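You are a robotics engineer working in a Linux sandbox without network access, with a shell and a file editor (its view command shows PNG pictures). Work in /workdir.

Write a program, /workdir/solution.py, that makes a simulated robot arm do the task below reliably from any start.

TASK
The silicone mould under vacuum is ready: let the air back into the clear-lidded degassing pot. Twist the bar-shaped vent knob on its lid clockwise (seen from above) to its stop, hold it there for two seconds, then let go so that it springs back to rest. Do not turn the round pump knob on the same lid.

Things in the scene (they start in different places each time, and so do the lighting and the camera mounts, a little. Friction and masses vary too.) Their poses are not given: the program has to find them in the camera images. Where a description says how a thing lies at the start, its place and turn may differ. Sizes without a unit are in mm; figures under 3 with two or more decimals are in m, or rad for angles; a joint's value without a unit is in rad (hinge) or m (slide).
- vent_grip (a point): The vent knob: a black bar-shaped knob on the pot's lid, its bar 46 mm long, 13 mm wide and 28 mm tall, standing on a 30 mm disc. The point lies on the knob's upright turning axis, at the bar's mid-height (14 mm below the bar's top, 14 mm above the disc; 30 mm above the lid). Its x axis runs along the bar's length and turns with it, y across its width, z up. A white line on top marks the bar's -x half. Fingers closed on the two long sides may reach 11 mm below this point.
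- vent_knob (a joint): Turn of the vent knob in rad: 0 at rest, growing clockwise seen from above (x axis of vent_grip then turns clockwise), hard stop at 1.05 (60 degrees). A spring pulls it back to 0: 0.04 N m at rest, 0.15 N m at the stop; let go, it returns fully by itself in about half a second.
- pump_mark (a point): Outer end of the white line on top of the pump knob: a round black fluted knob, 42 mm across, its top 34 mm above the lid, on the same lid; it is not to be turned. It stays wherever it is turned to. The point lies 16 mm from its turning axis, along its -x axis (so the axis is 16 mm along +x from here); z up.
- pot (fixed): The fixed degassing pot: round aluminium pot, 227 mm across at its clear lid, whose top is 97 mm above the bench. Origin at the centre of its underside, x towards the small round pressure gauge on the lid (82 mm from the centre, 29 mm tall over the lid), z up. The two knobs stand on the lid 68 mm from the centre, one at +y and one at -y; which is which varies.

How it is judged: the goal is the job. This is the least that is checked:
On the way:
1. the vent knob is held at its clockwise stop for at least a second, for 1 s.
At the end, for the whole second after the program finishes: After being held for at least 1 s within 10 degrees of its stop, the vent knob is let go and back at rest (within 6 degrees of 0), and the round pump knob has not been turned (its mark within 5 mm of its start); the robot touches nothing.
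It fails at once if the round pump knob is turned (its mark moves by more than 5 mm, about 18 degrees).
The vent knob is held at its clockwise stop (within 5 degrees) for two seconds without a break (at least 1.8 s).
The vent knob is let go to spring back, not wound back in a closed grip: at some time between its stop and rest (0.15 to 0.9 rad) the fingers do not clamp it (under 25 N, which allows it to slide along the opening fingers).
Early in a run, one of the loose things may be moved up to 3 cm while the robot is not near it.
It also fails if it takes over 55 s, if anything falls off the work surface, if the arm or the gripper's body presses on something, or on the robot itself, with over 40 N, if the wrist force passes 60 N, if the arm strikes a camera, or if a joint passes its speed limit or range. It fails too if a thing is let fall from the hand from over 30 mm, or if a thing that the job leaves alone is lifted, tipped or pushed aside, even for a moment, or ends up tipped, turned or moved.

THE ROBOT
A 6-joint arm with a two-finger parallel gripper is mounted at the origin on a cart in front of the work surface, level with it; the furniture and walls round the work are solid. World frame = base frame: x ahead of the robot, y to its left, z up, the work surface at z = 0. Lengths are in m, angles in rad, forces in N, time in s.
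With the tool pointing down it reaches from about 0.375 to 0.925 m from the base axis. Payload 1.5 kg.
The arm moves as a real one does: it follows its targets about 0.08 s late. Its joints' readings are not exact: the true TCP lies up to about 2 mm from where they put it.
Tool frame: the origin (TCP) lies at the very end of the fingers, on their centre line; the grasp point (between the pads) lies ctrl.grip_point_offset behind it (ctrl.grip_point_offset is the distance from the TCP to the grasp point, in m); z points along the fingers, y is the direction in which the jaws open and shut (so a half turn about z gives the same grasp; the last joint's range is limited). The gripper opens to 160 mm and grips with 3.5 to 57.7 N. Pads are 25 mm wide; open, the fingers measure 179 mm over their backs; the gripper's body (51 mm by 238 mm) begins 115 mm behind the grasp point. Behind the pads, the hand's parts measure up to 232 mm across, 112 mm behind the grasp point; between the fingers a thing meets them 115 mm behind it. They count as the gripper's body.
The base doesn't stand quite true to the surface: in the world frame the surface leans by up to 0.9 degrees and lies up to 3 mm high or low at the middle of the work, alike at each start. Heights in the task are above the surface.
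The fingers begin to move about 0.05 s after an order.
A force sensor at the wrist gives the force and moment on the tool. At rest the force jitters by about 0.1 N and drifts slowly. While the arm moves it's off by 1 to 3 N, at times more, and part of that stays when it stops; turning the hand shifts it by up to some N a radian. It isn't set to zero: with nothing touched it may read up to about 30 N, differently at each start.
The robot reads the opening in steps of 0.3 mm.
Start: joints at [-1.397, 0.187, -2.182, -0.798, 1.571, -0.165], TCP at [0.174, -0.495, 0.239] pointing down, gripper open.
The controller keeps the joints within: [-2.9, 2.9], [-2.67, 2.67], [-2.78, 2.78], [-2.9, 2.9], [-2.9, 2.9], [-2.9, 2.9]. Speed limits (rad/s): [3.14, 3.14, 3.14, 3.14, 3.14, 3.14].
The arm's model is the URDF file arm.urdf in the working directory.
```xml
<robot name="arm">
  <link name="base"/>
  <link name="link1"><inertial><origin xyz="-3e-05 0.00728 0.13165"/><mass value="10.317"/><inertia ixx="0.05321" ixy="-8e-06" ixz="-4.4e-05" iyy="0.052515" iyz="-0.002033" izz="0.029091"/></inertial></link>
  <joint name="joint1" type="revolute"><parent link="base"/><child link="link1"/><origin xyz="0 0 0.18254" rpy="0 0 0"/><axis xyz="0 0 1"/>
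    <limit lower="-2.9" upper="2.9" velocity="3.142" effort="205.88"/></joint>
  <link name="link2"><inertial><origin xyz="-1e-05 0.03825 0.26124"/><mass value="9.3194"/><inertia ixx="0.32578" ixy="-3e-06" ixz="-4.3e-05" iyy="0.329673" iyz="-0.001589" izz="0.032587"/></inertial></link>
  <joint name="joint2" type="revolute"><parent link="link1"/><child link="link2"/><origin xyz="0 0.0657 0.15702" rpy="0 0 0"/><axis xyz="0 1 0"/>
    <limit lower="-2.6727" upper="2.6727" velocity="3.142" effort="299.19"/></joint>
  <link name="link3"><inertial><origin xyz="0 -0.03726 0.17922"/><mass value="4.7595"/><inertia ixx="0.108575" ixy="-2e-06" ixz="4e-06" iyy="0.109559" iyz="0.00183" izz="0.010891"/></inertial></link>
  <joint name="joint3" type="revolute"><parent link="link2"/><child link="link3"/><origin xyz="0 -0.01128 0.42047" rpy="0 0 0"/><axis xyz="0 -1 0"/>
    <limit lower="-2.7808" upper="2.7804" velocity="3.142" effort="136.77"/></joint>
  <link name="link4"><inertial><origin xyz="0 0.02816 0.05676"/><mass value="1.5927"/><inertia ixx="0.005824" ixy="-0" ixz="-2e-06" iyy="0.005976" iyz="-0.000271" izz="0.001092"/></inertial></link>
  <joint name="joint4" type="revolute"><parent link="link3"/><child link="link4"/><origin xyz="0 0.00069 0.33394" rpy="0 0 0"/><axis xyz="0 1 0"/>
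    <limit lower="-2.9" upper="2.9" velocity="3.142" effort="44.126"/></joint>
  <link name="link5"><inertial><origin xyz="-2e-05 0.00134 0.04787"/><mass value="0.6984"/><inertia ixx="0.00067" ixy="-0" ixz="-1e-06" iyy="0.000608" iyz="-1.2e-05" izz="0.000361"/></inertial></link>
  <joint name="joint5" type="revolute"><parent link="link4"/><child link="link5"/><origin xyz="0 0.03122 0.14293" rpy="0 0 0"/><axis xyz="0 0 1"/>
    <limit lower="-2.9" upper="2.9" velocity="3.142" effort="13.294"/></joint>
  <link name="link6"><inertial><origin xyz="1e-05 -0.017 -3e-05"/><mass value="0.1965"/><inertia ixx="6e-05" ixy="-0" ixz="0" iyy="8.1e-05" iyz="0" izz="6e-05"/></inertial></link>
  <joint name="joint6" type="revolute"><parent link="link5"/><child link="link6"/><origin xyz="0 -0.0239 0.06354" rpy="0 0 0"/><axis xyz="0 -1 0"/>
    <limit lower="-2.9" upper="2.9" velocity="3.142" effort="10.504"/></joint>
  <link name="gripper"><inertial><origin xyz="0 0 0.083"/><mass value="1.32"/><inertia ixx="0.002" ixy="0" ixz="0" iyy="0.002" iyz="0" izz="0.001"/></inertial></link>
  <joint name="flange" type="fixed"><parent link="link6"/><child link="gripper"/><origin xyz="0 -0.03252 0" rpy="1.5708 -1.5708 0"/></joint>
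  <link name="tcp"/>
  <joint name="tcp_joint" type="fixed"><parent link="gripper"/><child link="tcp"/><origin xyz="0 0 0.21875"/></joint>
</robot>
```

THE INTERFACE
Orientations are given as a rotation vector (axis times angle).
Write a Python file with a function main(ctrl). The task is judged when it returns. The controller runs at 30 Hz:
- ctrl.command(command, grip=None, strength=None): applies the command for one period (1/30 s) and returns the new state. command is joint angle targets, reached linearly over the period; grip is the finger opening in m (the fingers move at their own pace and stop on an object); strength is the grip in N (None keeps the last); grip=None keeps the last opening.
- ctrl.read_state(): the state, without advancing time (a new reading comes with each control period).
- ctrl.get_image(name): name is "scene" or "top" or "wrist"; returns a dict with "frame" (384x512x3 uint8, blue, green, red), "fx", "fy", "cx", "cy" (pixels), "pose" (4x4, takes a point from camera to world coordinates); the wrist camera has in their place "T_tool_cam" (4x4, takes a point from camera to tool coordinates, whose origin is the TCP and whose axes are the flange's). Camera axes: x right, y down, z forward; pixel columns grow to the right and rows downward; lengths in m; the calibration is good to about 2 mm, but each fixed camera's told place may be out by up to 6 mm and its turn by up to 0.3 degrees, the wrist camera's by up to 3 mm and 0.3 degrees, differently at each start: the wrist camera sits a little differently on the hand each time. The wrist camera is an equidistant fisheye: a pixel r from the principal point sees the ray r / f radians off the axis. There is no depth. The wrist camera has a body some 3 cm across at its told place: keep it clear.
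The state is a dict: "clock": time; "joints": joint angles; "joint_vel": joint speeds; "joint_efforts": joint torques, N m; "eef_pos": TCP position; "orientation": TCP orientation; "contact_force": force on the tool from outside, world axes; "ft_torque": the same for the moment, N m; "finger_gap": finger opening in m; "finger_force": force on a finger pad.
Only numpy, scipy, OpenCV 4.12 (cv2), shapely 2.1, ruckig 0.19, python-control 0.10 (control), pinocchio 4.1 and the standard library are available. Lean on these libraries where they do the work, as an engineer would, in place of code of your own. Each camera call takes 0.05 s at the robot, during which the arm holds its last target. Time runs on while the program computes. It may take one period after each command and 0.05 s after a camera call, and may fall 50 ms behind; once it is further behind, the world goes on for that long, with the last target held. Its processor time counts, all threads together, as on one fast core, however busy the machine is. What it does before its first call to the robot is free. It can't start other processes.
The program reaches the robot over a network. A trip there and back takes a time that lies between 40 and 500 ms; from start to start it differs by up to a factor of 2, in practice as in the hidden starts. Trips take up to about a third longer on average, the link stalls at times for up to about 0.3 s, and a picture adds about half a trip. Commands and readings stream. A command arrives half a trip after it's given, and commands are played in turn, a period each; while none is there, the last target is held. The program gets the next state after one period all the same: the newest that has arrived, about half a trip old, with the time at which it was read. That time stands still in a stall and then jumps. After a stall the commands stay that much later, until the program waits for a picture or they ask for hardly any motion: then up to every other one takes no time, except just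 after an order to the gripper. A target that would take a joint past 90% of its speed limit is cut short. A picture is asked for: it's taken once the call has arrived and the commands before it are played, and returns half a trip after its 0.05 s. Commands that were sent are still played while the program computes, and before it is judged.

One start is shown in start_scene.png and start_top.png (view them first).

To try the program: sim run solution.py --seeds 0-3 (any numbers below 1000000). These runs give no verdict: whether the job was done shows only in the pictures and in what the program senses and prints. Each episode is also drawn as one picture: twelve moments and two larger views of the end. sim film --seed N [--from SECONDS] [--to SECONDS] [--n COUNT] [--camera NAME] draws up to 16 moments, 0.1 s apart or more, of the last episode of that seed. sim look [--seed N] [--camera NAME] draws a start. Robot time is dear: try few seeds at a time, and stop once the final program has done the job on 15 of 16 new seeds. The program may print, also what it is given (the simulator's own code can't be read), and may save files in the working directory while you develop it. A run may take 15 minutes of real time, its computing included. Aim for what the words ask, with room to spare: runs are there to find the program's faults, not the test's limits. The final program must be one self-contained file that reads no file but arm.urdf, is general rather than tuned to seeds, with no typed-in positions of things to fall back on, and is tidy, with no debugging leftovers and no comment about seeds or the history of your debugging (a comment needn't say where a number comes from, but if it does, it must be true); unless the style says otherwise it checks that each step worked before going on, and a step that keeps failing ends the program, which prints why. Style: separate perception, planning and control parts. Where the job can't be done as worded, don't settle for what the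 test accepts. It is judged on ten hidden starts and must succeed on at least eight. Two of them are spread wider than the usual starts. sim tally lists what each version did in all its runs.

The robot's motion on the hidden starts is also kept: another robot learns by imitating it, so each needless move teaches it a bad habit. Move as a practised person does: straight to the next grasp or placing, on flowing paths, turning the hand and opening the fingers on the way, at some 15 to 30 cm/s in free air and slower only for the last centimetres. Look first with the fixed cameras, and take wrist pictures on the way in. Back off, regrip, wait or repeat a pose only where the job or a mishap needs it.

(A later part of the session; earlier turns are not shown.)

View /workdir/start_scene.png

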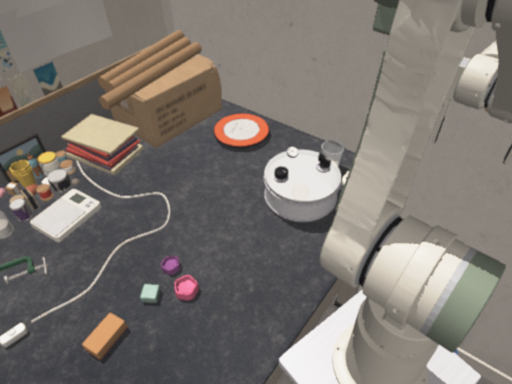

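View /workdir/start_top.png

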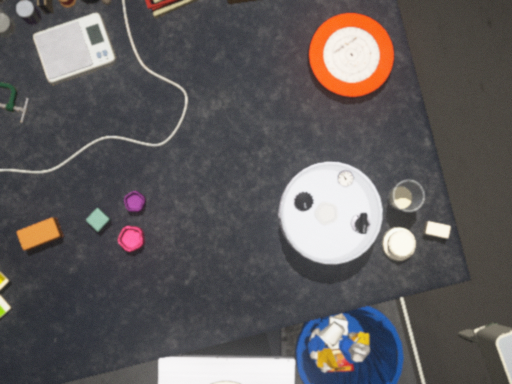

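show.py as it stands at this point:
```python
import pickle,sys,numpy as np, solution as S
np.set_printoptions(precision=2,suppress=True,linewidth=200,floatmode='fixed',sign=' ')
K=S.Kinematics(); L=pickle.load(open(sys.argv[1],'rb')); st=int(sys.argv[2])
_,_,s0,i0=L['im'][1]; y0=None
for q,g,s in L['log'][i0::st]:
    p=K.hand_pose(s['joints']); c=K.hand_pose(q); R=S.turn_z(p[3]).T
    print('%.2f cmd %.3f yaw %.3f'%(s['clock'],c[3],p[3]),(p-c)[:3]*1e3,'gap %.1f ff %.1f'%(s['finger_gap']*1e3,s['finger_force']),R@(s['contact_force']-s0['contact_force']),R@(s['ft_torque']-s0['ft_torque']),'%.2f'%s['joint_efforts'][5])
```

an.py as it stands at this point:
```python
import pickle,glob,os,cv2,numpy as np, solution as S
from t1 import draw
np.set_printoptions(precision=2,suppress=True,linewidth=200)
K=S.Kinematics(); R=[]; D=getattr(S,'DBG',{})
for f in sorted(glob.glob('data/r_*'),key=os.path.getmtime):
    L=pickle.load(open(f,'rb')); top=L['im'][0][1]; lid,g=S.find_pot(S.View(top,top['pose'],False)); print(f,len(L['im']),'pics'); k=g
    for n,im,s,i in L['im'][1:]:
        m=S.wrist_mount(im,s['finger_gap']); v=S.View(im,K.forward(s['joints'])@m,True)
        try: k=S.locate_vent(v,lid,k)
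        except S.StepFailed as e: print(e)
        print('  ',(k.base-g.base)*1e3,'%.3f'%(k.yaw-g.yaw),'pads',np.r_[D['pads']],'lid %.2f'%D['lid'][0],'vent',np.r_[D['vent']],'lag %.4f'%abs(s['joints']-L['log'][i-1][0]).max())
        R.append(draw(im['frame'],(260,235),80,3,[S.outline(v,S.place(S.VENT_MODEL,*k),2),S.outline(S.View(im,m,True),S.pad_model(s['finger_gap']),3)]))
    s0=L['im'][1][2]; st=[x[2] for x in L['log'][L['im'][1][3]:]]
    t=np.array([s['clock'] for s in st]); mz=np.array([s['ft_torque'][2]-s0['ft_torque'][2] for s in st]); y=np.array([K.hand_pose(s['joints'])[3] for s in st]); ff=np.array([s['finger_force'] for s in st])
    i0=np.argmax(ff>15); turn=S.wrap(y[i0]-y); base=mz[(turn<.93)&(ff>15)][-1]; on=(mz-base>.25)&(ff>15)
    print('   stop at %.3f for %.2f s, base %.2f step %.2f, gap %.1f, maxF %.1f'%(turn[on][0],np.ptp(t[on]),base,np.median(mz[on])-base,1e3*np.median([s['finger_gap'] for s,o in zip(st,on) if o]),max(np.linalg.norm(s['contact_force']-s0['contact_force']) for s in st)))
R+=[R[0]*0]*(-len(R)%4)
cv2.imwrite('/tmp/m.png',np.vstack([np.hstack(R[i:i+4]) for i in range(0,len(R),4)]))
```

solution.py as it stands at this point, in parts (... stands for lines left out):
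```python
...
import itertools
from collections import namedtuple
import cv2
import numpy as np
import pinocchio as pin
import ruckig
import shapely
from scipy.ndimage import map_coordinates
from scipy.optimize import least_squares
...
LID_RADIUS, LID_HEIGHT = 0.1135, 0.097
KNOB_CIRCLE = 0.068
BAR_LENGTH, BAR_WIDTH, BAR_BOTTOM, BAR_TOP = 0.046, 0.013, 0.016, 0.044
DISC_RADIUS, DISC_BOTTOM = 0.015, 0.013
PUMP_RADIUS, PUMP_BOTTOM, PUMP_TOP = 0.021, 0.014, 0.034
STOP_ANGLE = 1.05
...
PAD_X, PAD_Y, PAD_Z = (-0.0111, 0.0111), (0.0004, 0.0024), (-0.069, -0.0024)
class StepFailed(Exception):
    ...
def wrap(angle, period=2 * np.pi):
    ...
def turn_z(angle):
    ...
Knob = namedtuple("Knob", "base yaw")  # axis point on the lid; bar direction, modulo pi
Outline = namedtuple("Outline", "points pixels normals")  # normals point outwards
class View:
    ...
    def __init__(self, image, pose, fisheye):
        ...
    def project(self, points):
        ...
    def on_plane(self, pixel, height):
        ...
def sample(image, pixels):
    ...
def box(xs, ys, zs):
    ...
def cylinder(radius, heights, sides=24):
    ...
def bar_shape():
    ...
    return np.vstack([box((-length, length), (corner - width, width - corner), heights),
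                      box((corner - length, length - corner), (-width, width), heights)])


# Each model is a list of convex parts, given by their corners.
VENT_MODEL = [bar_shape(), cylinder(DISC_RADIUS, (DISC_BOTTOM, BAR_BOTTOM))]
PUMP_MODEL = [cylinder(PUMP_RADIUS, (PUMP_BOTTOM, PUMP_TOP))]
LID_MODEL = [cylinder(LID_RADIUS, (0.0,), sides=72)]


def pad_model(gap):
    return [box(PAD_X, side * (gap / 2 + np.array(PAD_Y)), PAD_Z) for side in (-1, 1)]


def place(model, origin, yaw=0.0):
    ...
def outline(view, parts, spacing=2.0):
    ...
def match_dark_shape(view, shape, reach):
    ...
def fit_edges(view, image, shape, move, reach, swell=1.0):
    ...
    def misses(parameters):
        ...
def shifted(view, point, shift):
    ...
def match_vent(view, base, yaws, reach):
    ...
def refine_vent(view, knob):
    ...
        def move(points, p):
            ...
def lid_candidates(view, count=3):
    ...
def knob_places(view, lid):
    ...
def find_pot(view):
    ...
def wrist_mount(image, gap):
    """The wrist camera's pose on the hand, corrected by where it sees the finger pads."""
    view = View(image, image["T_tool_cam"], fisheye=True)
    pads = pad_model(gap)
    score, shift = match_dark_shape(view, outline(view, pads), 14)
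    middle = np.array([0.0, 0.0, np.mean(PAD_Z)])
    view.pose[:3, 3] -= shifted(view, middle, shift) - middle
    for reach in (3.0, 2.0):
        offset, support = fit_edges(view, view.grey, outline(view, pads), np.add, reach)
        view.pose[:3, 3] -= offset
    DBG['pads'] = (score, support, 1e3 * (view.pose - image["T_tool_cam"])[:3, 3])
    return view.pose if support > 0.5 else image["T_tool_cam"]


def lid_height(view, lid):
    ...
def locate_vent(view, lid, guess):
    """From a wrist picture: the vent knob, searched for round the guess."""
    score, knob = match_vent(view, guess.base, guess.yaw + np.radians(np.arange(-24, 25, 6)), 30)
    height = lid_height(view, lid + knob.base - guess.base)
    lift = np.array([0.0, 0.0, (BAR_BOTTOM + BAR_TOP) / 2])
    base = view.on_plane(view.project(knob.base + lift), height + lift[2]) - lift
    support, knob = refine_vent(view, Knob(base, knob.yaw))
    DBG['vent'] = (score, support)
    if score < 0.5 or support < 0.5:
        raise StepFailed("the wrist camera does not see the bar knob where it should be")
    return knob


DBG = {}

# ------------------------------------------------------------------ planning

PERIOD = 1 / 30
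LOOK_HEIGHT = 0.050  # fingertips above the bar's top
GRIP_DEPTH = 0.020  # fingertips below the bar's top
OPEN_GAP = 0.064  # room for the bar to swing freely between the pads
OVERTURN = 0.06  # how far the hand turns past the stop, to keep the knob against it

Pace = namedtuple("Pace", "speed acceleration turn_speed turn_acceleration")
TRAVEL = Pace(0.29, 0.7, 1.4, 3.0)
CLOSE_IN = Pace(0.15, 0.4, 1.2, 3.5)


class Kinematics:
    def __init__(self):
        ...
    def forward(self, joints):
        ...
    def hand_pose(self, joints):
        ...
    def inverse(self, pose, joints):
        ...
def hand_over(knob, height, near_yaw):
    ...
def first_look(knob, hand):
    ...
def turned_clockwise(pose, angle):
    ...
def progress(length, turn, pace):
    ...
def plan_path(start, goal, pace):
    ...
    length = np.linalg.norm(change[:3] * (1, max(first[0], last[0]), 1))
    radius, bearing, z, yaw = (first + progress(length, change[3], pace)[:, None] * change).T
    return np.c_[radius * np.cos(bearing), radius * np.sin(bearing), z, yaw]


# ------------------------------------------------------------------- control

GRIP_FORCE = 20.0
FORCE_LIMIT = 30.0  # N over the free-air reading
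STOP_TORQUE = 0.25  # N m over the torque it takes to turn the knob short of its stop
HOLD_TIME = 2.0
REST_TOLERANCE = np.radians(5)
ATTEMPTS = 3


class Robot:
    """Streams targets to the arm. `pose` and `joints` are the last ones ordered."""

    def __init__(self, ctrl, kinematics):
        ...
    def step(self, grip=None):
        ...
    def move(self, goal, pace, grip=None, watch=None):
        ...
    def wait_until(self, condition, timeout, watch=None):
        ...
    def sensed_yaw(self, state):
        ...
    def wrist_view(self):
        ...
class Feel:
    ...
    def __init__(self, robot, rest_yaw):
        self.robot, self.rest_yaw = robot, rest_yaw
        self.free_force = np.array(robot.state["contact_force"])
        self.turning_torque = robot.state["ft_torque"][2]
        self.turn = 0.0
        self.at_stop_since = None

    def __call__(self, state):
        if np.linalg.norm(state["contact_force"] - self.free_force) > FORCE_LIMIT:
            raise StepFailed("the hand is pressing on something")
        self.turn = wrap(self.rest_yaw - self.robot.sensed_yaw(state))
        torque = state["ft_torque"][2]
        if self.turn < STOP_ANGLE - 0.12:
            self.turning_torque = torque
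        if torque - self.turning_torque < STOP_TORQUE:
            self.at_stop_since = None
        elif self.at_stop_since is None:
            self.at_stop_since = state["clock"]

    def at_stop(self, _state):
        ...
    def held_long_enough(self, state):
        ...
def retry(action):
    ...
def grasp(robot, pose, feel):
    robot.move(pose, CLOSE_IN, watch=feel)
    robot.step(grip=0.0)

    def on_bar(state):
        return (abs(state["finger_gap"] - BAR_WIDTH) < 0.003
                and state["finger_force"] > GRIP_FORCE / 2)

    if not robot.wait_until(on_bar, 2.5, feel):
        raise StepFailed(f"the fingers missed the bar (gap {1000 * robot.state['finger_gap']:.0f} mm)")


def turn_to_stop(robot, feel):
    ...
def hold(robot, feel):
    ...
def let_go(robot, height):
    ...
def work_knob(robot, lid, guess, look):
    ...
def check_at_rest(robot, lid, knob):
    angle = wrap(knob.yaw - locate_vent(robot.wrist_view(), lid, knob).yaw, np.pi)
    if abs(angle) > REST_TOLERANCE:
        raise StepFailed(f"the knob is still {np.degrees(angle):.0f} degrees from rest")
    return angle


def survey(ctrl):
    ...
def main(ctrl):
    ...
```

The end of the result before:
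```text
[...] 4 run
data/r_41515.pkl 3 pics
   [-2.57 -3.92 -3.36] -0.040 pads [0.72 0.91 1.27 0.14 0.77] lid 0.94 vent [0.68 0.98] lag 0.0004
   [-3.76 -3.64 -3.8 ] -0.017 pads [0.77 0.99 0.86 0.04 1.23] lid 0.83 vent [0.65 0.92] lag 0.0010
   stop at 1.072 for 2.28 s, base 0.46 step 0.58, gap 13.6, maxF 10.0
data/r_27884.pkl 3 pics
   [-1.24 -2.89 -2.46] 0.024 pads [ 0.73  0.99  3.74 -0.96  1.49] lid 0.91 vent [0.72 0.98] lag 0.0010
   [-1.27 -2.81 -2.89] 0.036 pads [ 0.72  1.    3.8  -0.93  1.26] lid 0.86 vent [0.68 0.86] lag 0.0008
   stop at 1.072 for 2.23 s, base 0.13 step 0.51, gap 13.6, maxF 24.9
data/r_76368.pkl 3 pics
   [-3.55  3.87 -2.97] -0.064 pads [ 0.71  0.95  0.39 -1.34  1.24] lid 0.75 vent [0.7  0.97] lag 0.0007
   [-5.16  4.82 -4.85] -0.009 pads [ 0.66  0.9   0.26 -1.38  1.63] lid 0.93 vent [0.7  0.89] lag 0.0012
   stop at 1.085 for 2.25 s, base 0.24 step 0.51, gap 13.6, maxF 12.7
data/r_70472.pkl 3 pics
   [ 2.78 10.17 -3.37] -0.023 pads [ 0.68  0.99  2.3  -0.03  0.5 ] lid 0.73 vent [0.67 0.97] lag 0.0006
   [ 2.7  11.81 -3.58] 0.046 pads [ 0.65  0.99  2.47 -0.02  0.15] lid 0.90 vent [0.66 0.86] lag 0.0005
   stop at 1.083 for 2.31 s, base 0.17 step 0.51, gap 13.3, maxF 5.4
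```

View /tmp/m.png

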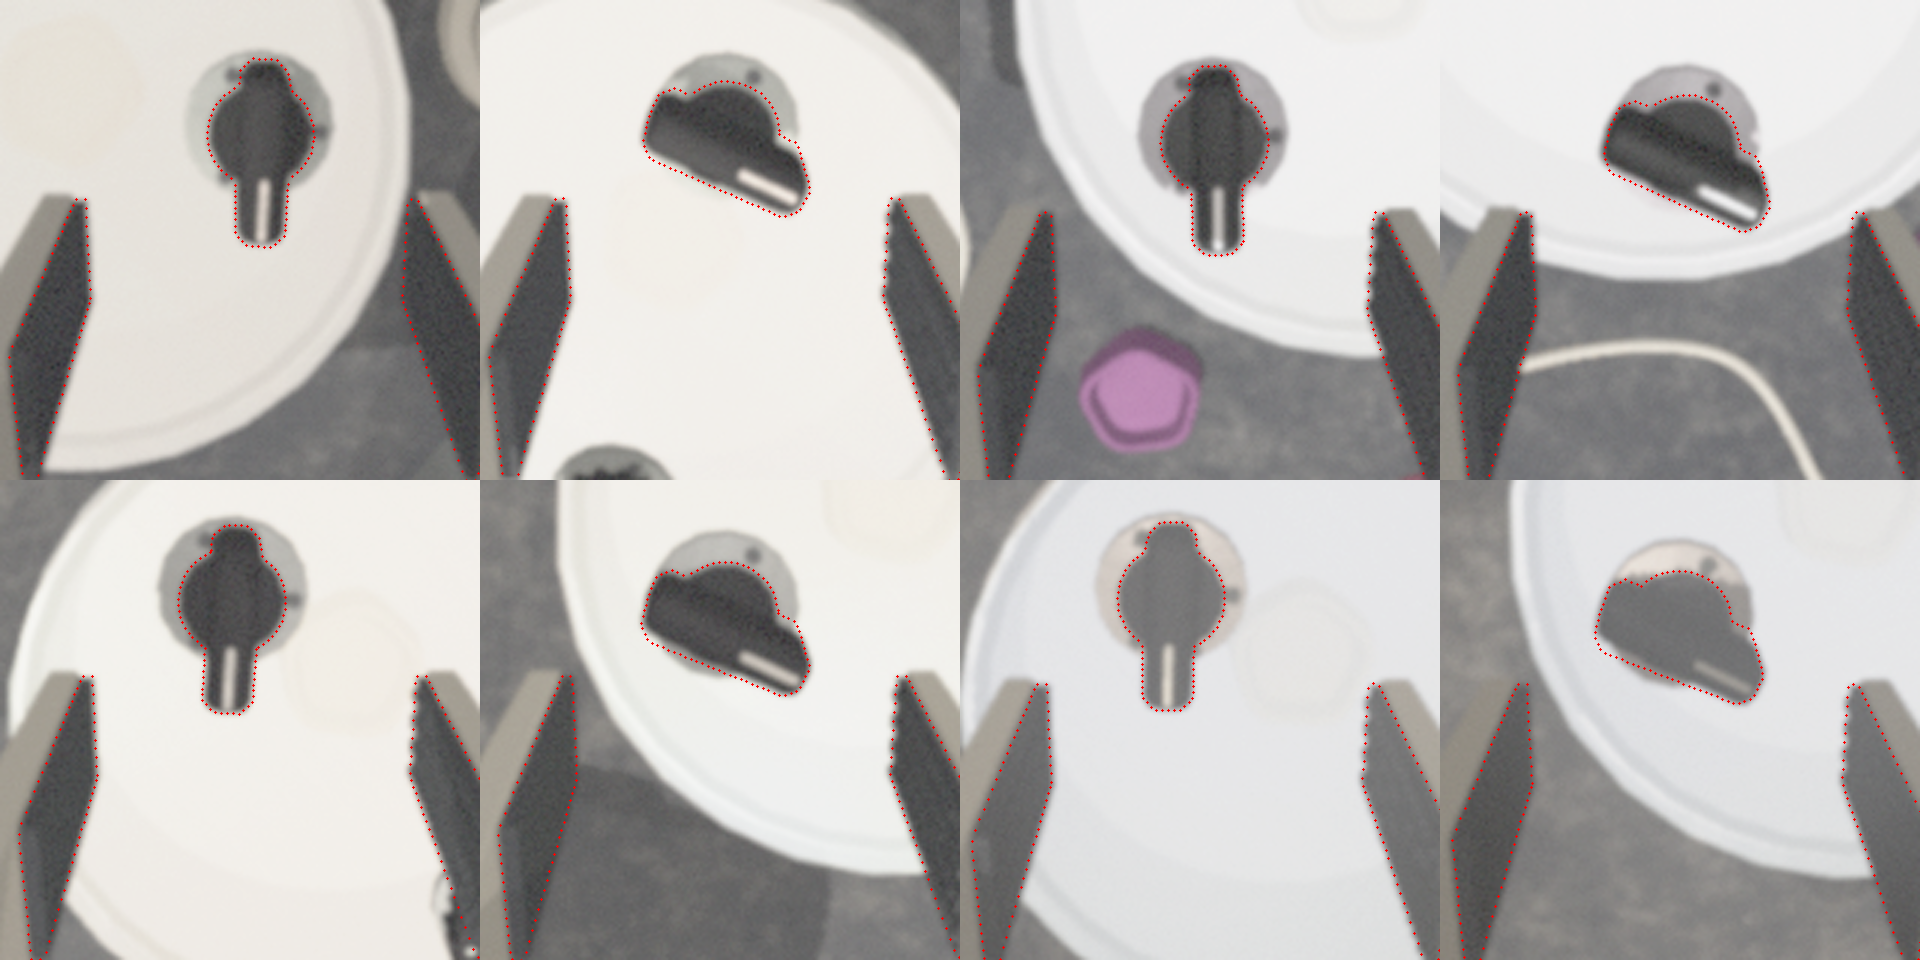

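```bash
cd /workdir; python3 show.py data/r_27884.pkl 2 | sed -n '14,100p'; python3 show.py data/r_76368.pkl 5 | sed -n '6,32p'
```

```text
5.10 cmd -1.149 yaw -1.157 [-2.23  1.86 21.77] gap 64.1 ff 0.0 [-0.30 -0.19 -3.43] [ 0.00 -0.03 -0.00] -0.12
5.17 cmd -1.148 yaw -1.155 [-1.30  1.96 21.97] gap 64.1 ff 0.0 [-1.26 -1.71  0.02] [-0.13  0.06 -0.00] -0.15
5.19 cmd -1.148 yaw -1.153 [  1.38   2.11  22.79] gap 64.1 ff 0.0 [-0.39  0.54  3.29] [ 0.12  0.01  0.00] -0.17
5.30 cmd -1.148 yaw -1.151 [  1.66   0.99  11.94] gap 64.1 ff 0.0 [ 0.41  0.57 -1.13] [-0.01 -0.03  0.01] -0.13
5.37 cmd -1.148 yaw -1.149 [-0.54  0.84  4.72] gap 64.1 ff 0.0 [-0.29 -0.54 -1.23] [-0.04  0.02 -0.00] -0.14
5.42 cmd -1.148 yaw -1.149 [-0.85  0.51  1.28] gap 64.1 ff 0.0 [ 0.27 -0.18 -0.98] [-0.01 -0.03  0.00] -0.13
5.50 cmd -1.148 yaw -1.148 [-0.27  0.31 -0.17] gap 64.1 ff 0.0 [ 0.05  0.12 -0.16] [ 0.01 -0.01 -0.00] -0.15
5.57 cmd -1.148 yaw -1.148 [ 0.31  0.20  0.07] gap 63.8 ff 0.0 [-0.18  0.21  0.22] [ 0.02 -0.02  0.01] -0.14
5.62 cmd -1.148 yaw -1.148 [ 0.66  0.20  0.41] gap 57.3 ff 0.0 [-0.25  0.33  0.63] [ 0.04 -0.03  0.01] -0.12
5.70 cmd -1.148 yaw -1.148 [ 0.35  0.14  0.12] gap 43.6 ff 0.0 [-0.12  0.04 -0.09] [-0.01 -0.01 -0.01] -0.11
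5.75 cmd -1.148 yaw -1.148 [ 0.38  0.13  0.17] gap 33.8 ff 0.0 [-0.24  0.22  0.24] [ 0.02 -0.02  0.01] -0.13
5.82 cmd -1.148 yaw -1.148 [ 0.36  0.11  0.21] gap 20.5 ff 0.0 [-0.18  0.21  0.01] [ 0.01 -0.02  0.01] -0.13
5.85 cmd -1.148 yaw -1.148 [ 0.18 -0.13  0.12] gap 13.6 ff 10.4 [ -7.86 -13.58  19.33] [-4.27  1.86 -0.04] -0.13
5.85 cmd -1.152 yaw -1.148 [ 0.18 -0.13  0.12] gap 13.6 ff 10.4 [ -7.86 -13.58  19.33] [-4.27  1.86 -0.04] -0.13
5.85 cmd -1.163 yaw -1.148 [ 0.18 -0.13  0.12] gap 13.6 ff 10.4 [ -7.86 -13.58  19.33] [-4.27  1.86 -0.04] -0.13
6.11 cmd -1.189 yaw -1.149 [-0.32 -0.36  0.10] gap 13.0 ff 20.0 [-1.08 -3.63  2.63] [-0.71  0.13 -0.02] -0.13
6.17 cmd -1.230 yaw -1.149 [-0.32 -0.37  0.10] gap 13.0 ff 20.0 [-1.16 -3.89  3.22] [-0.78  0.18 -0.02] -0.14
6.21 cmd -1.285 yaw -1.149 [-0.31 -0.36  0.09] gap 13.0 ff 20.0 [-1.35 -4.45  4.48] [-0.94  0.26 -0.01] -0.11
6.28 cmd -1.353 yaw -1.149 [-0.31 -0.36  0.09] gap 13.0 ff 20.0 [-1.34 -4.09  3.65] [-0.84  0.20 -0.02] 0.03
6.37 cmd -1.429 yaw -1.152 [-0.31 -0.36  0.09] gap 13.0 ff 20.0 [-1.05 -3.90  3.35] [-0.81  0.18  0.04] 0.25
6.40 cmd -1.508 yaw -1.158 [-0.31 -0.36  0.09] gap 13.0 ff 20.0 [-0.97 -4.18  3.50] [-0.82  0.19  0.05] 0.27
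6.45 cmd -1.586 yaw -1.171 [-0.29 -0.35  0.10] gap 13.0 ff 20.0 [-0.64 -3.78  3.66] [-0.79  0.15  0.05] 0.30
6.54 cmd -1.664 yaw -1.215 [-0.25 -0.33  0.10] gap 13.0 ff 20.0 [-0.33 -3.35  2.40] [-0.62  0.06  0.05] 0.33
6.63 cmd -1.742 yaw -1.287 [-0.19 -0.30  0.11] gap 13.0 ff 20.0 [ 0.10 -1.88  1.20] [-0.37 -0.05  0.06] 0.35
6.70 cmd -1.821 yaw -1.354 [-0.12 -0.27  0.12] gap 13.0 ff 20.0 [ 0.74 -0.43  0.63] [-0.10 -0.12  0.07] 0.35
6.76 cmd -1.899 yaw -1.419 [-0.06 -0.25  0.12] gap 13.0 ff 20.0 [ 0.58  0.35 -0.98] [ 0.16 -0.16  0.07] 0.32
6.83 cmd -1.977 yaw -1.496 [ 0.02 -0.24  0.14] gap 13.0 ff 20.0 [ 0.52  1.43 -1.97] [ 0.49 -0.17  0.09] 0.30
6.90 cmd -2.053 yaw -1.584 [ 0.10 -0.23  0.14] gap 13.0 ff 20.0 [ 1.10  3.86 -3.59] [ 0.87 -0.12  0.10] 0.32
6.95 cmd -2.122 yaw -1.643 [ 0.16 -0.23  0.16] gap 13.0 ff 20.0 [ 0.70  3.63 -4.91] [ 1.10 -0.04  0.10] 0.31
7.02 cmd -2.177 yaw -1.721 [ 0.23 -0.24  0.16] gap 13.0 ff 20.0 [ 0.57  5.53 -6.16] [ 1.43  0.08  0.11] 0.34
7.11 cmd -2.218 yaw -1.828 [ 0.34 -0.25  0.17] gap 13.0 ff 20.0 [-0.87  7.55 -8.16] [ 1.83  0.35  0.12] 0.33
7.17 cmd -2.243 yaw -1.897 [ 0.41 -0.27  0.18] gap 13.0 ff 20.0 [-1.10  8.80 -8.65] [ 1.95  0.53  0.13] 0.35
7.24 cmd -2.255 yaw -1.984 [ 0.50 -0.30  0.19] gap 13.0 ff 20.0 [ -2.58   9.32 -10.27] [ 2.08  0.81  0.14] 0.33
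7.28 cmd -2.258 yaw -2.022 [ 0.54 -0.32  0.20] gap 13.0 ff 20.0 [ -2.86   9.21 -10.98] [ 2.18  0.95  0.13] 0.35
7.32 cmd -2.258 yaw -2.068 [ 0.58 -0.34  0.20] gap 13.0 ff 20.0 [ -3.18   9.67 -11.54] [ 2.23  1.11  0.13] 0.30
7.35 cmd -2.258 yaw -2.101 [ 0.61 -0.35  0.20] gap 13.0 ff 20.0 [ -3.71   9.94 -11.47] [ 2.24  1.22  0.13] 0.29
7.35 cmd -2.258 yaw -2.101 [ 0.61 -0.35  0.20] gap 13.0 ff 20.0 [ -3.71   9.94 -11.47] [ 2.24  1.22  0.13] 0.29
7.56 cmd -2.258 yaw -2.232 [ 0.75 -0.38  0.21] gap 13.3 ff 20.4 [ -4.97   9.97 -12.32] [ 2.31  1.64  0.57] 0.68
7.63 cmd -2.258 yaw -2.246 [ 0.78 -0.33  0.21] gap 13.3 ff 20.6 [ -5.28  10.02 -12.40] [ 2.27  1.73  0.62] 0.77
7.68 cmd -2.258 yaw -2.250 [ 0.79 -0.31  0.22] gap 13.6 ff 20.8 [ -5.41  10.13 -12.58] [ 2.28  1.72  0.64] 0.80
7.74 cmd -2.258 yaw -2.252 [ 0.80 -0.32  0.22] gap 13.6 ff 20.8 [ -5.32   9.81 -12.42] [ 2.24  1.72  0.66] 0.84
7.83 cmd -2.258 yaw -2.252 [ 0.81 -0.31  0.22] gap 13.6 ff 20.8 [ -5.29   9.97 -12.29] [ 2.22  1.70  0.62] 0.83
7.89 cmd -2.258 yaw -2.252 [ 0.81 -0.30  0.22] gap 13.6 ff 20.8 [ -5.37   9.97 -12.40] [ 2.23  1.72  0.63] 0.83
7.96 cmd -2.258 yaw -2.252 [ 0.80 -0.30  0.22] gap 13.6 ff 20.8 [ -5.34  10.06 -12.34] [ 2.23  1.73  0.63] 0.85
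8.03 cmd -2.258 yaw -2.252 [ 0.80 -0.31  0.22] gap 13.6 ff 20.8 [ -5.33   9.97 -12.41] [ 2.25  1.74  0.63] 0.85
8.07 cmd -2.258 yaw -2.252 [ 0.80 -0.31  0.22] gap 13.6 ff 20.8 [ -5.28  10.05 -12.43] [ 2.26  1.73  0.62] 0.83
8.13 cmd -2.258 yaw -2.252 [ 0.81 -0.31  0.22] gap 13.6 ff 20.8 [ -5.35   9.92 -12.45] [ 2.25  1.73  0.62] 0.83
8.23 cmd -2.258 yaw -2.252 [ 0.80 -0.31  0.22] gap 13.6 ff 20.8 [ -5.35   9.93 -12.50] [ 2.25  1.74  0.64] 0.83
8.31 cmd -2.258 yaw -2.252 [ 0.80 -0.31  0.22] gap 13.6 ff 20.8 [ -5.26   9.98 -12.42] [ 2.24  1.73  0.64] 0.81
8.37 cmd -2.258 yaw -2.252 [ 0.81 -0.30  0.22] gap 13.6 ff 20.8 [ -5.31  10.02 -12.42] [ 2.25  1.73  0.64] 0.81
8.41 cmd -2.258 yaw -2.252 [ 0.80 -0.30  0.22] gap 13.6 ff 20.8 [ -5.42   9.96 -12.52] [ 2.25  1.73  0.63] 0.81
8.46 cmd -2.258 yaw -2.252 [ 0.81 -0.30  0.22] gap 13.6 ff 20.8 [ -5.32  10.00 -12.44] [ 2.24  1.73  0.64] 0.82
8.56 cmd -2.258 yaw -2.252 [ 0.81 -0.31  0.22] gap 13.6 ff 20.8 [ -5.35   9.97 -12.47] [ 2.24  1.73  0.63] 0.84
8.63 cmd -2.258 yaw -2.252 [ 0.80 -0.31  0.22] gap 13.6 ff 20.8 [ -5.33   9.99 -12.46] [ 2.24  1.73  0.63] 0.82
8.70 cmd -2.258 yaw -2.252 [ 0.81 -0.30  0.22] gap 13.6 ff 20.8 [ -5.32  10.06 -12.45] [ 2.24  1.73  0.63] 0.83
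8.77 cmd -2.258 yaw -2.252 [ 0.81 -0.30  0.22] gap 13.6 ff 20.8 [ -5.34  10.01 -12.43] [ 2.24  1.73  0.63] 0.82
8.84 cmd -2.258 yaw -2.252 [ 0.81 -0.31  0.22] gap 13.6 ff 20.8 [ -5.36   9.95 -12.38] [ 2.24  1.72  0.62] 0.84
8.90 cmd -2.258 yaw -2.252 [ 0.81 -0.30  0.22] gap 13.6 ff 20.8 [ -5.39   9.94 -12.48] [ 2.24  1.73  0.62] 0.82
8.97 cmd -2.258 yaw -2.252 [ 0.81 -0.31  0.22] gap 13.6 ff 20.8 [ -5.38   9.98 -12.41] [ 2.25  1.72  0.64] 0.85
9.03 cmd -2.258 yaw -2.252 [ 0.81 -0.31  0.23] gap 13.6 ff 20.8 [ -5.39  10.03 -12.45] [ 2.24  1.73  0.64] 0.83
9.08 cmd -2.258 yaw -2.252 [ 0.81 -0.30  0.22] gap 13.6 ff 20.8 [ -5.39   9.99 -12.40] [ 2.24  1.73  0.63] 0.84
9.16 cmd -2.258 yaw -2.252 [ 0.80 -0.30  0.22] gap 13.6 ff 20.8 [ -5.26  10.02 -12.44] [ 2.24  1.73  0.63] 0.84
9.22 cmd -2.258 yaw -2.252 [ 0.81 -0.31  0.22] gap 13.6 ff 20.8 [ -5.33   9.99 -12.42] [ 2.24  1.73  0.64] 0.85
9.28 cmd -2.258 yaw -2.252 [ 0.81 -0.31  0.22] gap 13.6 ff 20.8 [ -5.35  10.00 -12.41] [ 2.25  1.74  0.63] 0.83
9.37 cmd -2.258 yaw -2.252 [ 0.80 -0.31  0.22] gap 13.6 ff 20.8 [ -5.27  10.05 -12.38] [ 2.25  1.73  0.62] 0.84
9.43 cmd -2.258 yaw -2.252 [ 0.80 -0.30  0.22] gap 13.6 ff 20.8 [ -5.20   9.91 -12.40] [ 2.24  1.73  0.63] 0.81
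9.49 cmd -2.258 yaw -2.252 [ 0.81 -0.31  0.22] gap 13.6 ff 20.8 [ -5.32   9.99 -12.43] [ 2.24  1.74  0.63] 0.82
9.53 cmd -2.258 yaw -2.252 [ 0.81 -0.31  0.22] gap 13.6 ff 20.8 [ -5.29  10.10 -12.46] [ 2.24  1.73  0.62] 0.84
9.59 cmd -2.258 yaw -2.252 [ 0.81 -0.31  0.22] gap 13.6 ff 20.8 [ -5.36   9.97 -12.41] [ 2.25  1.73  0.64] 0.82
9.69 cmd -2.258 yaw -2.252 [ 0.81 -0.30  0.22] gap 13.6 ff 20.8 [ -5.33  10.07 -12.42] [ 2.24  1.72  0.63] 0.83
9.76 cmd -2.258 yaw -2.252 [ 0.81 -0.30  0.22] gap 13.6 ff 20.8 [ -5.39   9.97 -12.41] [ 2.24  1.72  0.63] 0.82
9.83 cmd -2.258 yaw -2.258 [ 0.97  0.32  0.80] gap 19.1 ff 1.7 [-0.99  0.91  0.32] [ 0.12  0.48 -0.00] 0.15
9.90 cmd -2.258 yaw -2.258 [ 0.36  0.17  0.28] gap 30.7 ff 0.8 [ 1.44 -0.59  0.19] [-0.21 -0.18 -0.02] 0.18
9.97 cmd -2.258 yaw -2.259 [ 0.24 -0.04  0.09] gap 43.6 ff 0.3 [ 0.96  0.60 -0.55] [-0.03  0.19 -0.04] 0.15
10.03 cmd -2.258 yaw -2.258 [ 0.68  0.33 -0.18] gap 55.6 ff 0.0 [ 0.29 -0.12  0.86] [-0.07  0.13 -0.06] 0.13
10.06 cmd -2.258 yaw -2.259 [ 0.36 -0.04 -2.52] gap 59.7 ff 0.0 [ 1.53  0.34  0.19] [-0.02  0.01 -0.07] 0.11
10.16 cmd -2.258 yaw -2.259 [ 0.38  0.13 -6.19] gap 63.4 ff 0.0 [ 1.07 -0.01  0.18] [-0.05  0.04 -0.06] 0.13
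10.23 cmd -2.258 yaw -2.259 [  0.36  -0.12 -11.65] gap 63.8 ff 0.0 [ 1.25  0.34 -0.02] [-0.01  0.02 -0.06] 0.12
10.29 cmd -2.258 yaw -2.259 [ -0.14   0.02 -19.00] gap 64.1 ff 0.0 [ 1.18  0.18 -0.34] [-0.02  0.05 -0.06] 0.10
10.36 cmd -2.258 yaw -2.259 [ -0.74   0.03 -26.76] gap 64.1 ff 0.0 [ 1.31  0.24 -0.72] [-0.02  0.03 -0.06] 0.12
10.43 cmd -2.258 yaw -2.259 [ -1.43  -0.07 -33.70] gap 64.1 ff 0.0 [ 1.43  0.40 -1.02] [-0.04  0.01 -0.07] 0.10
10.50 cmd -2.258 yaw -2.259 [ -0.95   0.01 -37.49] gap 64.1 ff 0.0 [ 1.12  0.12  0.14] [-0.03  0.03 -0.07] 0.09
10.57 cmd -2.258 yaw -2.259 [ -0.53  -0.20 -40.40] gap 64.1 ff 0.0 [ 0.57  0.48 -1.09] [ 0.00  0.05 -0.05] 0.05
10.63 cmd -2.258 yaw -2.259 [ -1.00  -0.10 -40.44] gap 64.1 ff 0.0 [ 1.20  0.27 -1.23] [-0.05  0.02 -0.06] 0.04
10.69 cmd -2.258 yaw -2.259 [ -0.62  -0.10 -37.86] gap 64.1 ff 0.0 [ 0.81  0.63 -0.07] [-0.04  0.04 -0.06] 0.07
10.75 cmd -2.258 yaw -2.259 [ -0.24  -0.20 -33.14] gap 64.1 ff 0.0 [ 0.73 -0.04 -0.31] [-0.00  0.03 -0.06] 0.07
10.82 cmd -2.258 yaw -2.259 [  0.06  -0.09 -24.50] gap 64.1 ff 0.0 [ 1.07  0.07  0.29] [-0.04  0.04 -0.06] 0.06
4.88 cmd 1.343 yaw 1.372 [ 2.36 -1.84 34.02] gap 64.1 ff 0.0 [-0.17  0.27 -0.05] [ 0.00  0.01  0.01] 0.15
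5.03 cmd 1.340 yaw 1.356 [ 0.88 -1.03 17.35] gap 64.1 ff 0.0 [-0.25 -0.18 -0.60] [-0.02 -0.00  0.00] 0.15
5.18 cmd 1.340 yaw 1.345 [-0.22 -0.31  2.76] gap 64.1 ff 0.0 [ 0.20  0.19 -0.70] [-0.00 -0.01  0.02] 0.13
5.36 cmd 1.340 yaw 1.340 [ 0.06 -0.02 -0.80] gap 64.1 ff 0.0 [ 0.58  0.17 -0.14] [-0.00 -0.00  0.02] 0.12
5.54 cmd 1.340 yaw 1.340 [ 0.54  0.04  0.27] gap 41.9 ff 0.0 [ 0.37  0.15  0.28] [-0.00 -0.01  0.01] 0.13
5.71 cmd 1.340 yaw 1.340 [ 0.09  0.07  0.32] gap 13.0 ff 20.0 [ 0.23 -0.51 -0.77] [-0.44 -0.08  0.01] 0.14
5.88 cmd 1.325 yaw 1.340 [ 0.13  0.07  0.31] gap 13.0 ff 20.0 [ 0.10  0.98  1.40] [ 0.14  0.02  0.01] 0.12
6.03 cmd 1.233 yaw 1.340 [ 0.14  0.07  0.30] gap 13.0 ff 20.0 [ 0.01  1.41  1.88] [ 0.28  0.03  0.02] 0.13
6.21 cmd 1.059 yaw 1.325 [ 0.13  0.07  0.30] gap 13.0 ff 20.0 [-0.02  1.59  2.10] [ 0.30  0.04  0.08] 0.33
6.35 cmd 0.863 yaw 1.272 [ 0.10  0.08  0.30] gap 13.0 ff 20.0 [-0.29  1.84  2.54] [ 0.45  0.10  0.10] 0.37
6.48 cmd 0.668 yaw 1.160 [ 0.04  0.11  0.29] gap 13.0 ff 20.0 [-0.99  2.67  4.19] [ 0.71  0.24  0.13] 0.35
6.72 cmd 0.473 yaw 0.894 [-0.11  0.19  0.27] gap 13.0 ff 20.0 [-2.40  4.21  6.35] [ 1.07  0.66  0.19] 0.34
6.88 cmd 0.311 yaw 0.709 [-0.19  0.27  0.26] gap 13.0 ff 20.0 [-4.14  4.17  8.24] [ 1.16  0.99  0.22] 0.33
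7.04 cmd 0.238 yaw 0.514 [-0.25  0.37  0.25] gap 13.0 ff 20.0 [-4.54  3.94  9.10] [ 1.11  1.36  0.24] 0.33
7.21 cmd 0.230 yaw 0.343 [-0.29  0.47  0.25] gap 13.0 ff 20.1 [-5.66  2.49 10.95] [ 1.00  1.62  0.23] 0.22
7.38 cmd 0.230 yaw 0.255 [-0.21  0.46  0.25] gap 13.3 ff 20.5 [-3.80  1.55  6.79] [ 0.55  1.02  0.71] 0.67
7.53 cmd 0.230 yaw 0.237 [-0.13  0.47  0.27] gap 13.6 ff 20.8 [-2.09  1.40  4.89] [ 0.40  0.72  0.72] 0.81
7.72 cmd 0.230 yaw 0.237 [-0.13  0.46  0.26] gap 13.6 ff 20.8 [-2.44  1.45  5.37] [ 0.40  0.76  0.76] 0.84
7.88 cmd 0.230 yaw 0.237 [-0.13  0.47  0.26] gap 13.6 ff 20.8 [-2.38  1.47  5.34] [ 0.40  0.75  0.75] 0.81
8.02 cmd 0.230 yaw 0.237 [-0.13  0.47  0.26] gap 13.6 ff 20.8 [-2.39  1.47  5.41] [ 0.40  0.75  0.76] 0.81
8.19 cmd 0.230 yaw 0.237 [-0.13  0.46  0.26] gap 13.6 ff 20.8 [-2.39  1.40  5.37] [ 0.40  0.76  0.76] 0.82
8.38 cmd 0.230 yaw 0.237 [-0.13  0.46  0.26] gap 13.6 ff 20.8 [-2.39  1.44  5.31] [ 0.40  0.75  0.76] 0.83
8.54 cmd 0.230 yaw 0.237 [-0.13  0.47  0.26] gap 13.6 ff 20.8 [-2.33  1.36  5.35] [ 0.41  0.76  0.74] 0.81
8.68 cmd 0.230 yaw 0.237 [-0.13  0.47  0.26] gap 13.6 ff 20.8 [-2.37  1.35  5.32] [ 0.41  0.76  0.75] 0.82
8.88 cmd 0.230 yaw 0.237 [-0.13  0.47  0.26] gap 13.6 ff 20.8 [-2.34  1.38  5.32] [ 0.41  0.75  0.75] 0.82
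9.03 cmd 0.230 yaw 0.237 [-0.13  0.47  0.26] gap 13.6 ff 20.8 [-2.34  1.43  5.35] [ 0.41  0.76  0.74] 0.83
9.18 cmd 0.230 yaw 0.237 [-0.13  0.46  0.26] gap 13.6 ff 20.8 [-2.47  1.40  5.27] [ 0.41  0.75  0.75] 0.85
```

```bash
cd /workdir; python3 - <<'E'
s=open('solution.py').read()
def rep(a,b):
    global s
    assert s.count(a)==1,a
    s=s.replace(a,b)
rep("LID_MODEL = [cylinder(LID_RADIUS, (0.0,), sides=72)]","LID_MODEL = [cylinder(0.994 * LID_RADIUS, (0.0,), sides=72)]  # mean radius of the faceted rim")
rep("OVERTURN = 0.06 ","OVERTURN = 0.07 ")
rep("OPEN_GAP = 0.064  # room for the bar to swing freely between the pads\n",
    "OPEN_GAP = 0.064  # room for the bar to swing freely between the pads\nREADY_GAP = 0.032  # opening on the way down round the bar\n")
rep("GRIP_FORCE = 20.0\n","GRIP_FORCE = 20.0\nCLOSING_SPEED = 0.07\n")
rep("FORCE_LIMIT = 30.0  # N over the free-air reading","FORCE_LIMIT, FORCE_TIME = 30.0, 0.06  # N over the free-air reading, for this long")
rep('''        if np.linalg.norm(state["contact_force"] - self.free_force) > FORCE_LIMIT:
            raise''','''        if np.linalg.norm(state["contact_force"] - self.free_force) < FORCE_LIMIT:
            self.pressing_since = None
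        elif self.pressing_since is None:
            self.pressing_since = state["clock"]
        elif state["clock"] - self.pressing_since > FORCE_TIME:
            raise''')
rep("        self.at_stop_since = None\n\n    def __call__","        self.pressing_since = self.at_stop_since = None\n\n    def __call__")
rep('''    robot.move(pose, CLOSE_IN, watch=feel)
    robot.step(grip=0.0)
''','''    robot.move(pose, CLOSE_IN, grip=READY_GAP, watch=feel)
    for gap in np.arange(READY_GAP, BAR_WIDTH - 0.004, -CLOSING_SPEED * PERIOD):
        robot.step(grip=gap)
    robot.step(grip=0.0)
''')
rep("guess.yaw + np.radians(np.arange(-24, 25, 6)), 30)","guess.yaw + np.radians(np.arange(-90, 90, 7.5)), 30)")
rep("REST_TOLERANCE = np.radians(5)","REST_TOLERANCE = np.radians(6)")
open('dbg_solution.py','w').write(s)
s=''.join(l for l in s.splitlines(True) if 'DBG' not in l)
rep("    score, shift = match_dark_shape(view, outline(view, pads), 14)","    _, shift = match_dark_shape(view, outline(view, pads), 14)")
s=s.replace("\n\n\n\n","\n\n\n")
open('solution.py','w').write(s)
E
sed -i 's/, solution as S/, dbg_solution as S/' an.py
python3 an.py | grep -v stop; mv data/r_* old/; cat solution.py wrap.txt > dev.py; sim run dev.py --seeds 119,111,117,136 | grep -v drawn; python3 an.py
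```

```text
data/r_41515.pkl 3 pics
   [-2.14 -4.24 -1.58] -0.040 pads [0.72 0.91 1.27 0.14 0.77] lid 0.94 vent [0.68 0.98] lag 0.0004
   [-3.85 -4.23 -1.96] -0.016 pads [0.77 0.99 0.86 0.04 1.23] lid 0.83 vent [0.61 0.95] lag 0.0010
data/r_27884.pkl 3 pics
   [-1.   -3.39 -0.69] 0.022 pads [ 0.73  0.99  3.74 -0.96  1.49] lid 0.91 vent [0.72 0.96] lag 0.0010
   [-1.58 -3.32 -1.12] 0.035 pads [ 0.72  1.    3.8  -0.93  1.26] lid 0.86 vent [0.66 0.87] lag 0.0008
data/r_76368.pkl 3 pics
   [-3.47  4.37 -1.19] -0.065 pads [ 0.71  0.95  0.39 -1.34  1.24] lid 0.75 vent [0.68 0.97] lag 0.0007
   [-5.1   5.   -3.05] 0.023 pads [ 0.66  0.9   0.26 -1.38  1.63] lid 0.93 vent [0.68 0.85] lag 0.0012
data/r_70472.pkl 3 pics
   [ 3.26 10.28 -1.59] -0.024 pads [ 0.68  0.99  2.3  -0.03  0.5 ] lid 0.73 vent [0.67 0.95] lag 0.0006
   [ 3.09 11.4  -1.8 ] 0.046 pads [ 0.65  0.99  2.47 -0.02  0.15] lid 0.90 vent [0.64 0.81] lag 0.0005
seed 119: ran (13.05 s, 0.15 s of it while the program computed)
  peaks (forces smoothed over 0.04 s; joint_speed as a share of its limit): {'wrist_N': 8.3, 'joint_speed': 0.38}
  printed:
    Done: the vent knob was held at its stop for 2 s and is back at rest (-0.6 degrees).
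    data/r_27884.pkl
seed 111: ran (13.12 s, 0.23 s of it while the program computed)
  peaks (forces smoothed over 0.04 s; joint_speed as a share of its limit): {'wrist_N': 11.48, 'joint_speed': 0.38}
  printed:
    Done: the vent knob was held at its stop for 2 s and is back at rest (-1.3 degrees).
    data/r_59686.pkl
seed 117: ran (12.34 s, 0.17 s of it while the program computed)
  peaks (forces smoothed over 0.04 s; joint_speed as a share of its limit): {'wrist_N': 8.6, 'joint_speed': 0.38}
  printed:
    Done: the vent knob was held at its stop for 2 s and is back at rest (-2.0 degrees).
    data/r_12985.pkl
seed 136: ran (12.54 s, 0.22 s of it while the program computed)
  peaks (forces smoothed over 0.04 s; joint_speed as a share of its limit): {'wrist_N': 14.51, 'joint_speed': 0.38}
  printed:
    Done: the vent knob was held at its stop for 2 s and is back at rest (-2.7 degrees).
    data/r_9727.pkl
4 run
data/r_12985.pkl 3 pics
   [ 4.66 -3.67 -0.14] 0.011 pads [ 0.68  0.97 -0.41 -0.36 -2.95] lid 0.94 vent [0.71 0.97] lag 0.0004
   [ 3.5  -3.45 -1.03] 0.046 pads [ 0.73  0.88 -0.81 -0.56 -1.77] lid 0.53 vent [0.64 0.98] lag 0.0012
   stop at 1.080 for 2.32 s, base 0.21 step 0.51, gap 13.6, maxF 9.4
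data/r_59686.pkl 3 pics
   [-0.5   6.21 -4.1 ] -0.005 pads [ 0.68  0.99  1.36 -0.93  0.75] lid 0.69 vent [0.63 0.96] lag 0.0005
   [-0.79  6.88 -4.87] 0.017 pads [ 0.6   0.81  1.14 -0.85  0.55] lid 0.90 vent [0.63 0.85] lag 0.0008
   stop at 1.070 for 2.42 s, base 0.18 step 0.59, gap 14.0, maxF 11.3
data/r_9727.pkl 3 pics
   [-2.49 -6.58 -0.46] -0.010 pads [ 0.63  0.98 -0.24  2.25 -1.48] lid 0.89 vent [0.63 0.91] lag 0.0004
   [-3.53 -6.96 -1.55] 0.037 pads [ 0.67  0.99 -0.33  2.09 -1.25] lid 0.62 vent [0.6  0.96] lag 0.0006
   stop at 0.000 for 4.04 s, base -0.27 step 0.51, gap 13.6, maxF 14.3
data/r_27884.pkl 3 pics
   [-0.97 -3.69 -0.71] 0.024 pads [ 0.73  0.99  3.73 -0.95  1.51] lid 0.91 vent [0.72 0.93] lag 0.0009
   [-1.63 -3.35 -1.14] 0.034 pads [ 0.72  1.    3.79 -0.93  1.2 ] lid 0.86 vent [0.67 0.86] lag 0.0007
   stop at 1.066 for 2.25 s, base 0.10 step 0.56, gap 13.6, maxF 8.5
```

```bash
cd /workdir; sed -i 's/on=(mz-base>.25)&(ff>15)/on=(mz-base>.25)\&(ff>15)\&(turn>.93)/' an.py; python3 an.py | grep stop
for f in solution.py dbg_solution.py; do python3 - $f <<'E'
import sys
s=open(sys.argv[1]).read()
s=s.replace("    if abs(angle) > REST_TOLERANCE:","    if angle > REST_TOLERANCE:  # it cannot spring back beyond its rest")
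open(sys.argv[1],'w').write(s)
E
done
cat > t4.py <<'E'
import pickle,glob,numpy as np, dbg_solution as S
np.set_printoptions(precision=2,suppress=True,linewidth=200)
K=S.Kinematics(); rng=np.random.default_rng(0)
for f in glob.glob('data/r_*')+glob.glob('old/r_*'):
    L=pickle.load(open(f,'rb')); top=L['im'][0][1]; lid,g=S.find_pot(S.View(top,top['pose'],False))
    n,im,s,i=L['im'][1]; v=S.View(im,K.forward(s['joints'])@S.wrist_mount(im,s['finger_gap']),True); k=S.locate_vent(v,lid,g); E=[];sc=[]
    for _ in range(25):
        d=k.base-g.base; d[2]=0; d+=np.r_[rng.uniform(-.016,.016,2),0]
        kk=S.locate_vent(v,lid+d+np.r_[rng.uniform(-.002,.002,2),0],S.Knob(g.base+d,g.yaw+rng.uniform(-.4,.4)))
        E.append(np.r_[(kk.base-k.base)*1e3,np.degrees(S.wrap(kk.yaw-k.yaw,np.pi))]); sc.append(S.DBG['vent'])
    try: S.locate_vent(v,lid,S.Knob(2*lid-g.base,0.)); r='ACCEPTED'
    except S.StepFailed: r='rejected'
    except Exception as e: r=repr(e)
    print(f,np.abs(E).max(0),np.min(sc,0),'pump',r,np.r_[S.DBG['vent']])
E
python3 t4.py
```

```text
   stop at 1.080 for 2.32 s, base 0.21 step 0.51, gap 13.6, maxF 9.4
   stop at 1.070 for 2.42 s, base 0.18 step 0.59, gap 14.0, maxF 11.3
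   stop at 1.071 for 2.37 s, base -0.27 step 0.51, gap 13.6, maxF 14.3
   stop at 1.066 for 2.25 s, base 0.10 step 0.56, gap 13.6, maxF 8.5
data/r_59686.pkl [0.01 0.02 0.08 0.01] [0.57 0.96] pump rejected [0.33 0.67]
data/r_27884.pkl [0.01 0.01 0.05 0.  ] [0.66 0.93] pump rejected [0.37 0.48]
data/r_12985.pkl [0.01 0.   0.04 0.06] [0.63 0.96] pump rejected [0.4  0.57]
data/r_9727.pkl [0.01 0.01 0.05 0.  ] [0.6 0.9] pump rejected [0.41 0.61]
old/r_21279.pkl [0.01 0.02 0.04 0.08] [0.63 0.95] pump ACCEPTED [0.5  0.64]
old/r_76368.pkl [0.   0.01 0.05 0.01] [0.66 0.96] pump rejected [0.41 0.6 ]
old/r_27884.pkl [0.   0.01 0.04 0.01] [0.66 0.96] pump rejected [0.37 0.5 ]
old/r_41515.pkl [0.01 0.01 0.05 0.01] [0.64 0.98] pump rejected [0.45 0.58]
old/r_67640.pkl [0.02 0.01 0.05 0.02] [0.58 0.87] pump rejected [0.44 0.54]
old/r_70472.pkl [0.02 0.01 0.05 0.03] [0.61 0.95] pump rejected [0.34 0.58]
```

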